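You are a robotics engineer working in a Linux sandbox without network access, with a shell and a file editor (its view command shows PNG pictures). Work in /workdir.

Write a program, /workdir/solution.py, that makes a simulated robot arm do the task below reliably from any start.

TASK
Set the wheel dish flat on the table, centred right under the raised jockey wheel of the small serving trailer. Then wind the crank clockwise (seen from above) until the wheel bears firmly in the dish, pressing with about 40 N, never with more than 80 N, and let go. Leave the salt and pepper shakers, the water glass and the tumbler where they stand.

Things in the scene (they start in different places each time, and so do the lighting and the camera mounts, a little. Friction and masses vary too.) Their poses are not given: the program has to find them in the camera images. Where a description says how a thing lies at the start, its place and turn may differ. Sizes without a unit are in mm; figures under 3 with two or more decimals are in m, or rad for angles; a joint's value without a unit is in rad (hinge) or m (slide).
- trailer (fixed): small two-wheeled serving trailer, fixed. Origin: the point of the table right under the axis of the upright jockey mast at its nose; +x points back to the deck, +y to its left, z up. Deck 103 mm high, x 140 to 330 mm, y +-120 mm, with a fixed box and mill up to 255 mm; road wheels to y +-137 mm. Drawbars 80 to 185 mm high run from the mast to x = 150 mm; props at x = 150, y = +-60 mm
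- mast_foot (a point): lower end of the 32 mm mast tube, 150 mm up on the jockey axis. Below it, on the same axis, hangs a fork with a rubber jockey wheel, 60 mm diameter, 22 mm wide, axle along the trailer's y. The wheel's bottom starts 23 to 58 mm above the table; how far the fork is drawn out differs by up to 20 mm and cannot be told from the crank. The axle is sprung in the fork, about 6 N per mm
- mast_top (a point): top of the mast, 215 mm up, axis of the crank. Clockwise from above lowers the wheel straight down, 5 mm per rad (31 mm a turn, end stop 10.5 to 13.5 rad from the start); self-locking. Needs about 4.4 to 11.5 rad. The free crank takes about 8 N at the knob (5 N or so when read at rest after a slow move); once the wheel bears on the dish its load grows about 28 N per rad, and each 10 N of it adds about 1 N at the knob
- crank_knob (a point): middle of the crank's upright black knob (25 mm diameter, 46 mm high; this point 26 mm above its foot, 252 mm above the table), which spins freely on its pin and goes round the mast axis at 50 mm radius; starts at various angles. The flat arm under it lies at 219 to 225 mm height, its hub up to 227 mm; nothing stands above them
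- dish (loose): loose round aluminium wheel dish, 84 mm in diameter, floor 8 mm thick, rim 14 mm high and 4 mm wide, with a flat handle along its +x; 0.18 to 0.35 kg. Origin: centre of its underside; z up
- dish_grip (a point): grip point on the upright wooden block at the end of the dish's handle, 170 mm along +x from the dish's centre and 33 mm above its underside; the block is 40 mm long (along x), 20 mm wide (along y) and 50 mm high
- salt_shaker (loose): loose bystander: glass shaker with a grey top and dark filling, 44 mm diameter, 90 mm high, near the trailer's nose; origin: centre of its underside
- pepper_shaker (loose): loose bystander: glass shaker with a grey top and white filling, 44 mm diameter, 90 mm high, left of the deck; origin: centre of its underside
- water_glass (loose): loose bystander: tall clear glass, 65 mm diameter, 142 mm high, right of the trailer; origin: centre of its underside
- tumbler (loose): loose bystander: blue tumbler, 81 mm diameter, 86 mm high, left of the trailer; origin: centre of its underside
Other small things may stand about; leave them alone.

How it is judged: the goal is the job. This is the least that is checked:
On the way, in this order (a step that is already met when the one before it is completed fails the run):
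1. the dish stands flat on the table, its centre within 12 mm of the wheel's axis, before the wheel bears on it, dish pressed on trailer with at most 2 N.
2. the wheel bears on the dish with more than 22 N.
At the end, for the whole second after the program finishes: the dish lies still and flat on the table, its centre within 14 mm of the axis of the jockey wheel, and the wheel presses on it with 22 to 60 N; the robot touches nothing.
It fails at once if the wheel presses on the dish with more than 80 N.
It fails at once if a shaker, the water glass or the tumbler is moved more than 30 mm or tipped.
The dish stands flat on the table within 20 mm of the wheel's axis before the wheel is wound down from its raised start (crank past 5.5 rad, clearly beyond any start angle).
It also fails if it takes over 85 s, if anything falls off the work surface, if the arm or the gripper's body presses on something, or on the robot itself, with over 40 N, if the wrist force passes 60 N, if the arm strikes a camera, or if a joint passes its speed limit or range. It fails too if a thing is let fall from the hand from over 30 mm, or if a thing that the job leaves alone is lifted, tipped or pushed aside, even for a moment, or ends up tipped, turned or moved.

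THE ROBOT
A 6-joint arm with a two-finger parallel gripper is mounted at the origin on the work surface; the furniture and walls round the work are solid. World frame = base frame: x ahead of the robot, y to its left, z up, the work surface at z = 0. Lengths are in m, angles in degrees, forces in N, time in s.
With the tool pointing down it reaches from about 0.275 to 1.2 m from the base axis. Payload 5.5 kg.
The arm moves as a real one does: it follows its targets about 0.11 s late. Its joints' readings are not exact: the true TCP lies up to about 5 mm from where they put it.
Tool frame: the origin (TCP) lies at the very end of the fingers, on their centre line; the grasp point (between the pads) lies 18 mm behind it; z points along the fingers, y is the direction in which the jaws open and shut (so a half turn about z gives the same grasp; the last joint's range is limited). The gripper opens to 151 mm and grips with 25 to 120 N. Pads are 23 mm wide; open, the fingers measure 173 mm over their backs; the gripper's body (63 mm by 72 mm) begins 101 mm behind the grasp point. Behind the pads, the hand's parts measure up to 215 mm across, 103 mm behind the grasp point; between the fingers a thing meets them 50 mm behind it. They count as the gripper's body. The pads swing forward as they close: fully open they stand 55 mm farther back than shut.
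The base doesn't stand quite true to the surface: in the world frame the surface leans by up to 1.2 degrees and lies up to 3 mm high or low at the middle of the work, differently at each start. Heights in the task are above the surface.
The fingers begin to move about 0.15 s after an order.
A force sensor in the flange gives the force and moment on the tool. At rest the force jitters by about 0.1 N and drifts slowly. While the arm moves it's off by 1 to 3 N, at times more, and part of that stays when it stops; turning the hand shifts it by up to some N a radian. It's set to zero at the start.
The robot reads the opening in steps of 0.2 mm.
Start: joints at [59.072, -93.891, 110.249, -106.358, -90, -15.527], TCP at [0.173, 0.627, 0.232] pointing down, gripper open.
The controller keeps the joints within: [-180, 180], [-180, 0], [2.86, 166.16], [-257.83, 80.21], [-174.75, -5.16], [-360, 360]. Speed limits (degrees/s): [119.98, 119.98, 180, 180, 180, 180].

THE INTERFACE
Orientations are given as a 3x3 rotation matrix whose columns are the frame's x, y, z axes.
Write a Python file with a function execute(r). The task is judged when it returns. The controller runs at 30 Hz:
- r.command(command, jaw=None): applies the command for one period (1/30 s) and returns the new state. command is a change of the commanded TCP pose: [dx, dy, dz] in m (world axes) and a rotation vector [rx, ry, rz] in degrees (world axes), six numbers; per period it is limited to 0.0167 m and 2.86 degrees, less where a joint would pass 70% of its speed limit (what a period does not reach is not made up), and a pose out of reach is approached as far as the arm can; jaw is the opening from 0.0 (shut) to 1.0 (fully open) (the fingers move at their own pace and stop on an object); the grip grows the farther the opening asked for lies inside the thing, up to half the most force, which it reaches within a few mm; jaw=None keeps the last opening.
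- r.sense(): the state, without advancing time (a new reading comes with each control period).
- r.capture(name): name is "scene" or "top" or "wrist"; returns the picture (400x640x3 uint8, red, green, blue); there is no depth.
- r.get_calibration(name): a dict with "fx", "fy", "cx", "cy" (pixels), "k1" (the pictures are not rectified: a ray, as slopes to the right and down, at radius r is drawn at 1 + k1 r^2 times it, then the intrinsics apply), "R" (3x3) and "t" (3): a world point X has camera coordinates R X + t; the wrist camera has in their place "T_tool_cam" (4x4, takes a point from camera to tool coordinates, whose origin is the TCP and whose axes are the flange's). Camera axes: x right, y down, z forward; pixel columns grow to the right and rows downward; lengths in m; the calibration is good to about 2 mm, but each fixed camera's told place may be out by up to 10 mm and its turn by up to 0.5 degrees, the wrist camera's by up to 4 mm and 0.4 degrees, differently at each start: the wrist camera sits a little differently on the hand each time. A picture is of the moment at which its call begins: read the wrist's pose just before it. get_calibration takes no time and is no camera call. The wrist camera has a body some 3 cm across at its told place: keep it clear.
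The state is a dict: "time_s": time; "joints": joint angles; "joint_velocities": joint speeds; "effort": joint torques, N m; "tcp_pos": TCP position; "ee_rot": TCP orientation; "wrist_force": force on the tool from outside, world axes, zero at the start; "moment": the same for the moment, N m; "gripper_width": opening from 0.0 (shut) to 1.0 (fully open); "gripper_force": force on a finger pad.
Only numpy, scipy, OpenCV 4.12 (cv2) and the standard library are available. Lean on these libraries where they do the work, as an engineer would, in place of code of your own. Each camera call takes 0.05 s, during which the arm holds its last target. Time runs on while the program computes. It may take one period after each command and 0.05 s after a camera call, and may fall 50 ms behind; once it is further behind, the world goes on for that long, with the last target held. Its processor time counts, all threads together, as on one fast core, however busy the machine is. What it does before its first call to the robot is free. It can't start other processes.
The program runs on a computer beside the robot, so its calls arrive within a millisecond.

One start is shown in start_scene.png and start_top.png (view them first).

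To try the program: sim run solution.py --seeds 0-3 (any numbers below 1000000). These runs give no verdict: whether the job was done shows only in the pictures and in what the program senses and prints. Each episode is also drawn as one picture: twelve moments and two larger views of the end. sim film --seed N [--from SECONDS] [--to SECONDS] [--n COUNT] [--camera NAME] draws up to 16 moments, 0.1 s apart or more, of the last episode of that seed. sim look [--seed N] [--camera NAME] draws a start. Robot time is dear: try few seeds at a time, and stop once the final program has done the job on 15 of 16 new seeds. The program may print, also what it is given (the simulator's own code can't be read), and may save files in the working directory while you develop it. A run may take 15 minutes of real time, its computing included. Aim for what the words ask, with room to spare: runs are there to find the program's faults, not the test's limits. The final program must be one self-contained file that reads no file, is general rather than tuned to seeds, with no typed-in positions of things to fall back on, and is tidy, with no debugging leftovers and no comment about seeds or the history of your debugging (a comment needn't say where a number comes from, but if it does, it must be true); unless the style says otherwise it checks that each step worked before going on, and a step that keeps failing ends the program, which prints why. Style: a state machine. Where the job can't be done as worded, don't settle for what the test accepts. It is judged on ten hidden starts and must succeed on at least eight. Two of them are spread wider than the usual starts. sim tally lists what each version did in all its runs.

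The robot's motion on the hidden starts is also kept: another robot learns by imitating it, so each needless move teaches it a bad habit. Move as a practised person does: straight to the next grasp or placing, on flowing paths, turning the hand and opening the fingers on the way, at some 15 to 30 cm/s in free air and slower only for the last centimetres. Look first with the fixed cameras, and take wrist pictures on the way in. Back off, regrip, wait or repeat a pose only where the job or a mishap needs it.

View /workdir/start_scene.png

View /workdir/start_top.png

```bash
cd /workdir; ls -la; sim --help; sim run --help; sim look --help; sim film --help; nproc; python3 -V
```

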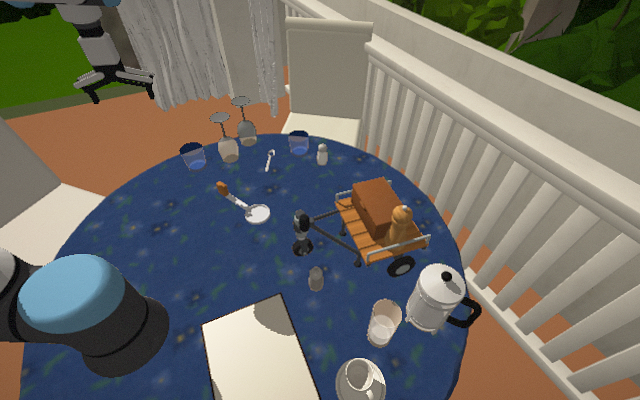

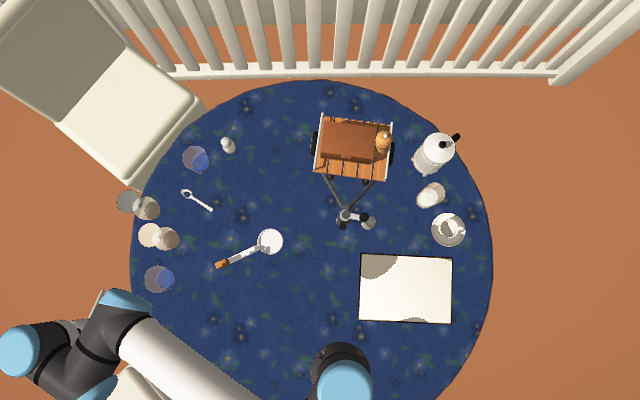

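```text
total 752
drwxr-xr-x  3 agent agent   4096 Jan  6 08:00 .
drwxr-xr-x 23 root  root    4096 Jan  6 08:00 ..
drwxr-xr-x  2 agent agent   4096 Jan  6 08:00 pics
-rw-r--r--  1 agent agent 428798 Jan  1  1970 start_scene.png
-rw-r--r--  1 agent agent 326265 Jan  1  1970 start_top.png
usage: sim [-h] {run,look,film,tally} ...

positional arguments:
  {run,look,film,tally}

options:
  -h, --help            show this help message and exit
usage: sim run [-h] [--seeds SEEDS] [--film] program

positional arguments:
  program

options:
  -h, --help     show this help message and exit
  --seeds SEEDS
  --film
usage: sim look [-h] [--seed SEED] [--camera CAMERA]

options:
  -h, --help       show this help message and exit
  --seed SEED
  --camera CAMERA
usage: sim film [-h] [--seed SEED] [--from START] [--to STOP] [--n N]
                [--camera CAMERA]

options:
  -h, --help       show this help message and exit
  --seed SEED
  --from START
  --to STOP
  --n N
  --camera CAMERA
4
Python 3.13.15
```

```bash
cd /workdir; for s in 0 1 2; do sim look --seed $s; done; sim look --seed 0 --camera wrist; ls -la pics; sim tally
python3 -c "
import cv2
for n in ['scene','top']:
    im=cv2.imread(f'start_{n}.png'); print(im.shape)
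a=cv2.imread('start_top.png')[90:330,160:480]; b=cv2.imread('start_scene.png')[120:360,160:480]
import numpy as np
cv2.imwrite('z.png',np.vstack([cv2.resize(x,None,fx=4,fy=4,interpolation=cv2.INTER_CUBIC) for x in (a,b)]))
"
```

View /workdir/z.png

```text
picture: /workdir/pics/look_1.png
picture: /workdir/pics/look_2.png
picture: /workdir/pics/look_3.png
picture: /workdir/pics/look_4.png
total 1548
drwxr-xr-x 2 agent agent   4096 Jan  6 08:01 .
drwxr-xr-x 3 agent agent   4096 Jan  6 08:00 ..
-rw-r--r-- 1 agent agent 418641 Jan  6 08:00 look_1.png
-rw-r--r-- 1 agent agent 432067 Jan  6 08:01 look_2.png
-rw-r--r-- 1 agent agent 431443 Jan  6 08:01 look_3.png
-rw-r--r-- 1 agent agent 283329 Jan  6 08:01 look_4.png
no runs yet
(400, 640, 3)
(400, 640, 3)
```

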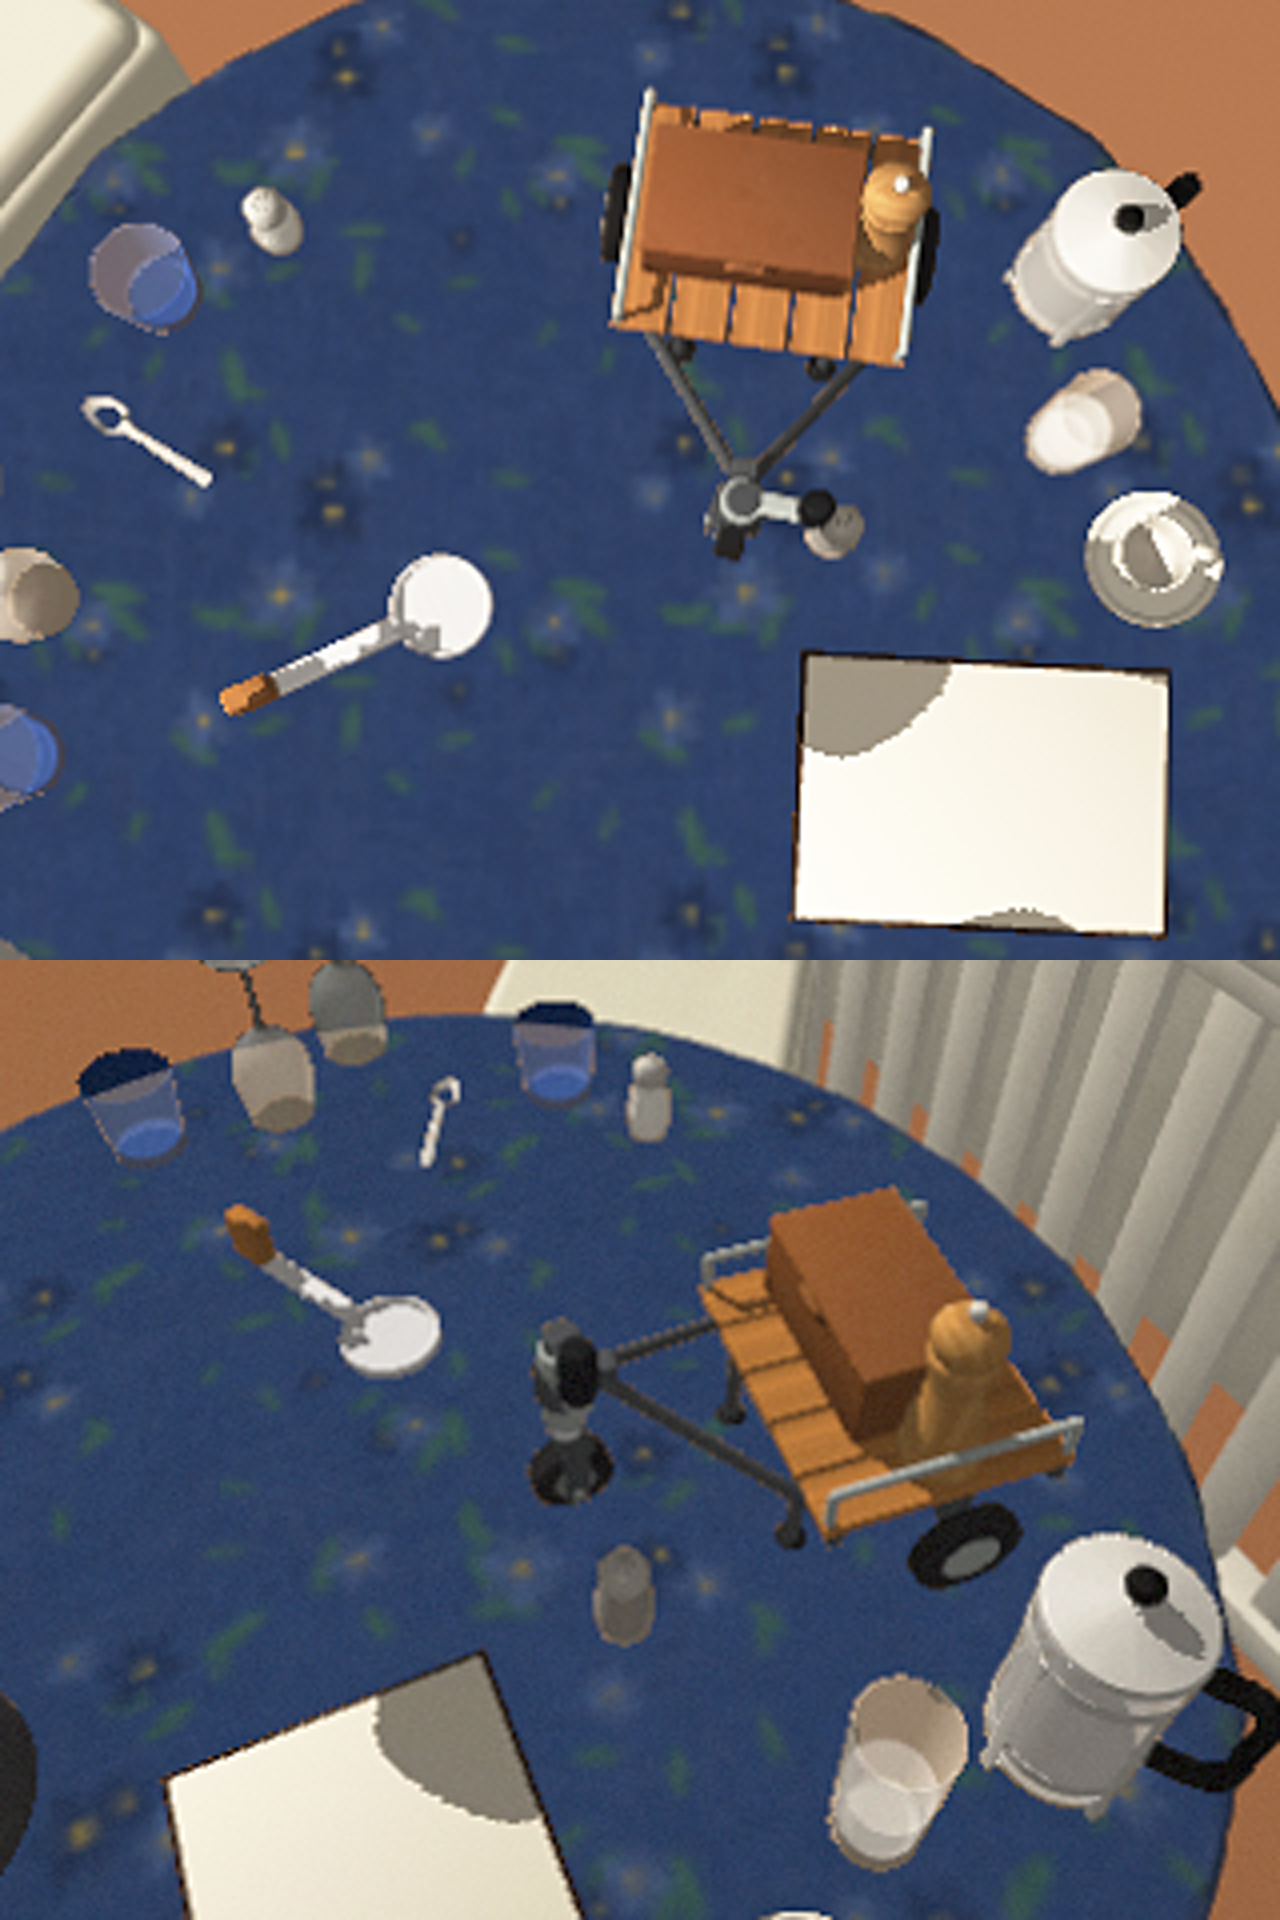

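```bash
cd /workdir; mkdir -p d; cat > grab.py <<'E'
import numpy as np, pickle, time
def execute(r):
    s=r.sense()
    d={'s':s}
    for n in ('top','scene','wrist'):
        d[n]=r.capture(n); d['c_'+n]=r.get_calibration(n)
    pickle.dump(d,open('/workdir/d/g_%d.pkl'%(time.time()*1000),'wb'))
    print(s); 
    for n in ('top','scene','wrist'): print(n,d['c_'+n])
E
sim run grab.py --seeds 0; ls d
for s in $(seq 0 15); do p=$(sim look --seed $s --camera top | awk '{print $2}'); cp $p d/top_$s.png;  p=$(sim look --seed $s --camera scene | awk '{print $2}'); cp $p d/scene_$s.png; done
python3 -c "
import cv2,numpy as np
ims=[cv2.imread(f'd/top_{s}.png')[70:360,110:510] for s in range(16)]
cv2.imwrite('z.png',np.vstack([np.hstack(ims[i*4:i*4+4]) for i in range(4)]))
"
```

View /workdir/z.png

View /workdir/pics/look_4.png

```text
seed 0: ran (1.45 s)
  peaks (forces smoothed over 0.04 s; joint_speed as a share of its limit): {'wrist_N': 0.05, 'joint_speed': 0.0}
  printed:
    {'time_s': 0.0, 'joints': array([  59.07174414,  -93.89069079,  110.24889948, -106.35807651,
            -90.00013511,  -15.52767405]), 'joint_velocities': array([ 0.10333884, -0.05532161, -0.15623696, -0.09710646, -0.11737743,
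           -0.00743329]), 'effort': array([ 6.39563851e-02, -4.11323205e+01, -4.70197468e+01, -4.49779843e+00,
           -1.04552049e-02,  6.21573670e-03]), 'tcp_pos': array([0.17263274, 0.62666879, 0.23200756]), 'ee_rot': array([[ 2.65565907e-01,  9.64092708e-01,  8.37108994e-07],
           [ 9.64092708e-01, -2.65565907e-01, -3.19109909e-06],
           [-2.85420776e-06,  1.65449780e-06, -1.00000000e+00]]), 'wrist_force': array([0., 0., 0.]), 'moment': array([-6.06161435e-05, -8.52888504e-04,  5.15921126e-04]), 'gripper_force': 0.0, 'gripper_width': 0.9994827586206897}
    top {'fx': 443.32966146715444, 'fy': 443.32966146715444, 'cx': 318.7085466340051, 'cy': 192.98329931222474, 'k1': -0.0965036208773711, 'R': array([[-2.68096170e-04, -9.99959451e-01, -9.00140993e-03],
           [-9.81887909e-01,  1.96866004e-03, -1.89452524e-01],
           [ 1.89462562e-01,  8.78758408e-03, -9.81848622e-01]]), 't': array([0.07914947, 0.5949959 , 1.36867819])}
    scene {'fx': 310.2451463896636, 'fy': 310.2451463896636, 'cx': 321.0511515395663, 'cy': 202.9108679489163, 'k1': 0.02082709880466437, 'R': array([[ 0.89602003, -0.44290451, -0.03136398],
           [-0.34150776, -0.64229842, -0.68616702],
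           [ 0.28376143,  0.62553044, -0.72676758]]), 't': array([-0.46086264,  0.3314339 ,  0.80478179])}
    wrist {'fx': 323.7353336822012, 'fy': 323.7353336822012, 'cx': 322.4101124878064, 'cy': 199.7367787507352, 'k1': -0.004688908487689488, 'T_tool_cam': array([[-1.44894258e-03, -9.37313287e-01, -3.48484867e-01,
             9.44103627e-02],
           [ 9.99998917e-01, -1.44839649e-03, -2.62105312e-04,
            -2.39913771e-02],
           [-2.59069466e-04, -3.48484869e-01,  9.37314370e-01,
            -2.23937909e-01],
           [ 0.00000000e+00,  0.00000000e+00,  0.00000000e+00,
             1.00000000e+00]])}
1 run
g_1799222483076.pkl
```

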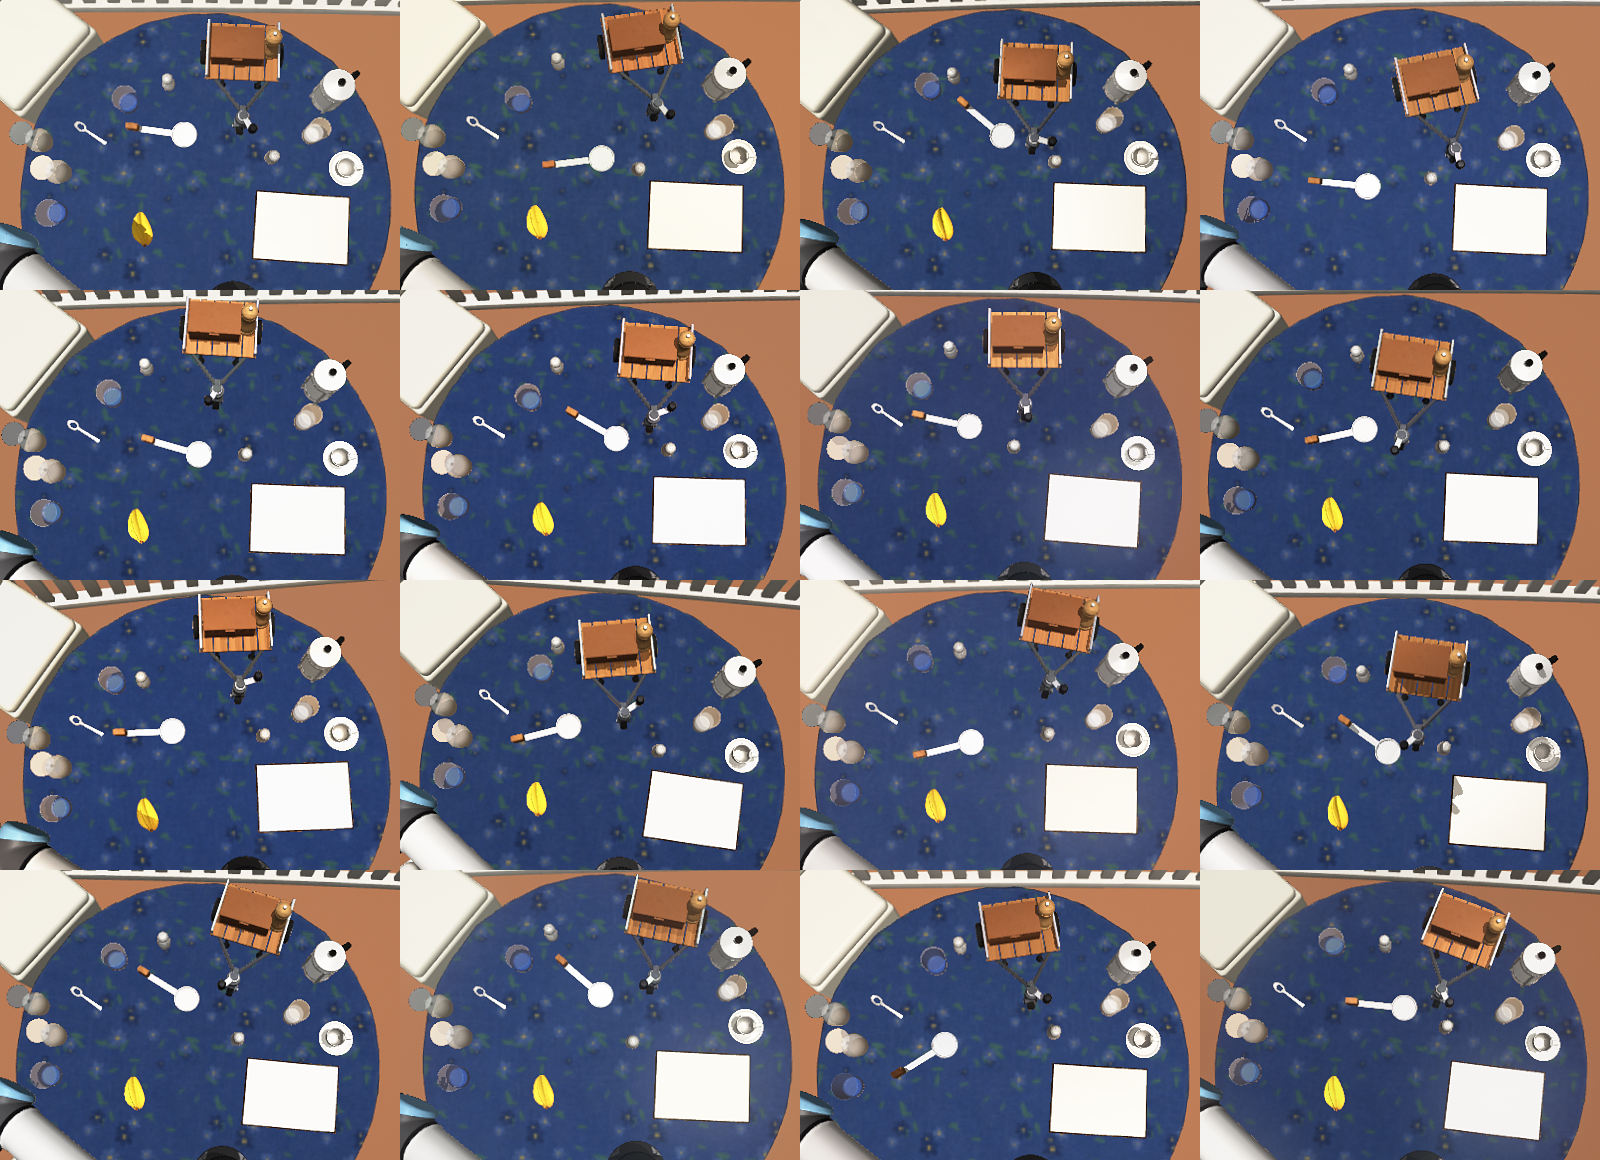

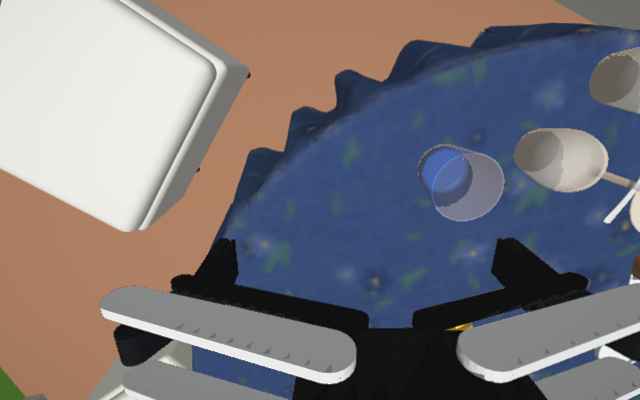

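```bash
cd /workdir; sed -i '/print/d' grab.py; sed -i "s/^    for n in ('top','scene','wrist'): *$//" grab.py; sim run grab.py --seeds 1-11 | tail -3; i=0; for f in $(ls d/g_*.pkl); do echo $f; done
cat > ren.py <<'E'
import glob,pickle,cv2,numpy as np,os
refs=[cv2.imread(f'd/top_{s}.png')[:,:,::-1].astype(float) for s in range(16)]
for f in glob.glob('d/g_*.pkl'):
    d=pickle.load(open(f,'rb')); s=int(np.argmin([abs(r-d['top']).mean() for r in refs])); os.rename(f,f'd/s{s}.pkl')
for s in range(12):
    d=pickle.load(open(f'd/s{s}.pkl','rb'))
    print(s,[(-d[c]['R'].T@d[c]['t']).round(3) for c in('c_top','c_scene')], d['c_wrist']['T_tool_cam'][:3,3].round(4), d['s']['tcp_pos'].round(3))
E
python3 ren.py
python3 -c "
import cv2,numpy as np
ims=[cv2.resize(cv2.imread(f'd/scene_{s}.png')[140:320,200:466],None,fx=1.5,fy=1.5,interpolation=cv2.INTER_CUBIC) for s in range(16)]
cv2.imwrite('z.png',np.vstack([np.hstack(ims[i*4:i*4+4]) for i in range(4)]))
"
```

View /workdir/z.png

```text
        d[n]=r.capture(n); d['c_'+n]=r.get_calibration(n)
    IndentationError: unexpected indent
11 run
d/g_1799222483076.pkl
0 [array([0.325, 0.066, 1.457]), array([ 0.298, -0.495,  0.798])] [ 0.0944 -0.024  -0.2239] [0.173 0.627 0.232]
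Traceback (most recent call last):
  File "/workdir/ren.py", line 6, in <module>
    d=pickle.load(open(f'd/s{s}.pkl','rb'))
                  ~~~~^^^^^^^^^^^^^^^^^^^^
FileNotFoundError: [Errno 2] No such file or directory: 'd/s1.pkl'
```

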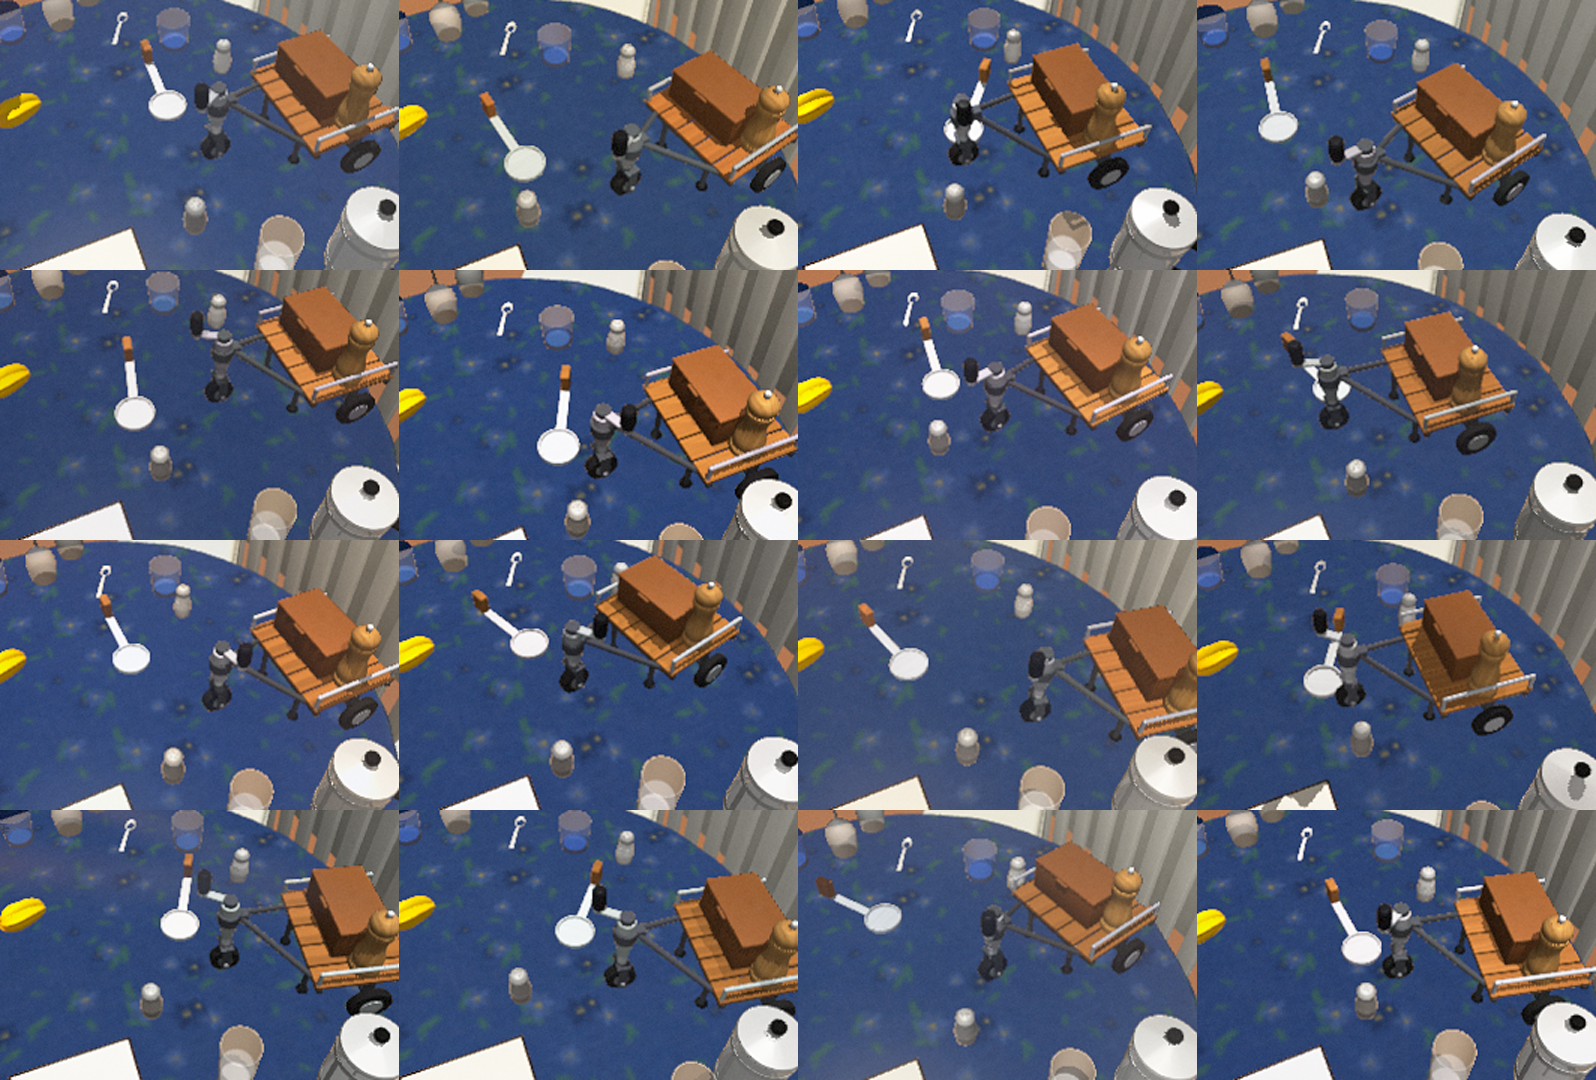

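```bash
cd /workdir; cat > grab.py <<'E'
import numpy as np, pickle, time
def execute(r):
    d={'s':r.sense()}
    for n in ('top','scene','wrist'):
        d[n]=r.capture(n); d['c_'+n]=r.get_calibration(n)
    pickle.dump(d,open('/workdir/d/g_%d.pkl'%(time.time()*1e6),'wb'))
E
sim run grab.py --seeds 1-11 | tail -3; python3 ren.py
cat > cam.py <<'E'
import numpy as np, cv2, pickle
def proj(c,X):
    p=np.asarray(X,float)@c['R'].T+c['t']; u=p[...,:2]/p[...,2:]; u=u*(1+c['k1']*(u**2).sum(-1,keepdims=True))
    return u*[c['fx'],c['fy']]+[c['cx'],c['cy']]
def back(c,px,z):
    d=(np.asarray(px,float)-[c['cx'],c['cy']])/[c['fx'],c['fy']]; u=d.copy()
    for _ in range(10): u=d/(1+c['k1']*(u**2).sum(-1,keepdims=True))
    v=np.concatenate([u,np.ones(u.shape[:-1]+(1,))],-1)@c['R']; C=-c['R'].T@c['t']
    return C+v*((z-C[2])/v[...,2:])
E
python3 -c "
from cam import *
d=pickle.load(open('d/s0.pkl','rb'))
a=cv2.resize(d['top'][80:240,220:420],None,fx=6,fy=6,interpolation=cv2.INTER_CUBIC)
b=cv2.resize(d['scene'][150:310,270:470],None,fx=6,fy=6,interpolation=cv2.INTER_CUBIC)
cv2.imwrite('z.png',np.vstack([a,b])[:,:,::-1])
"
```

View /workdir/z.png

```text
seed 11: ran (1.45 s)
  peaks (forces smoothed over 0.04 s; joint_speed as a share of its limit): {'wrist_N': 0.04, 'joint_speed': 0.0}
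11 run
0 [array([0.325, 0.066, 1.457]), array([ 0.298, -0.495,  0.798])] [ 0.0944 -0.024  -0.2239] [0.173 0.627 0.232]
1 [array([0.343, 0.075, 1.45 ]), array([ 0.329, -0.465,  0.805])] [ 0.0944 -0.024  -0.2239] [0.173 0.627 0.232]
2 [array([0.304, 0.043, 1.478]), array([ 0.289, -0.494,  0.797])] [ 0.0944 -0.024  -0.2239] [0.173 0.627 0.232]
3 [array([0.295, 0.055, 1.467]), array([ 0.286, -0.475,  0.8  ])] [ 0.0944 -0.024  -0.2239] [0.173 0.627 0.232]
4 [array([0.339, 0.076, 1.447]), array([ 0.318, -0.458,  0.833])] [ 0.0944 -0.024  -0.2239] [0.173 0.627 0.232]
5 [array([0.298, 0.045, 1.472]), array([ 0.307, -0.469,  0.791])] [ 0.0944 -0.024  -0.2239] [0.173 0.627 0.232]
6 [array([0.325, 0.047, 1.482]), array([ 0.328, -0.457,  0.83 ])] [ 0.0944 -0.024  -0.2239] [0.173 0.627 0.232]
7 [array([0.306, 0.056, 1.444]), array([ 0.275, -0.489,  0.786])] [ 0.0944 -0.024  -0.2239] [0.173 0.627 0.232]
8 [array([0.307, 0.077, 1.47 ]), array([ 0.291, -0.463,  0.821])] [ 0.0944 -0.024  -0.2239] [0.173 0.627 0.232]
9 [array([0.318, 0.078, 1.475]), array([ 0.302, -0.446,  0.806])] [ 0.0944 -0.024  -0.2239] [0.173 0.627 0.232]
10 [array([0.331, 0.053, 1.483]), array([ 0.295, -0.467,  0.8  ])] [ 0.0944 -0.024  -0.2239] [0.173 0.627 0.232]
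11 [array([0.285, 0.078, 1.441]), array([ 0.278, -0.456,  0.818])] [ 0.0944 -0.024  -0.2239] [0.173 0.627 0.232]
```

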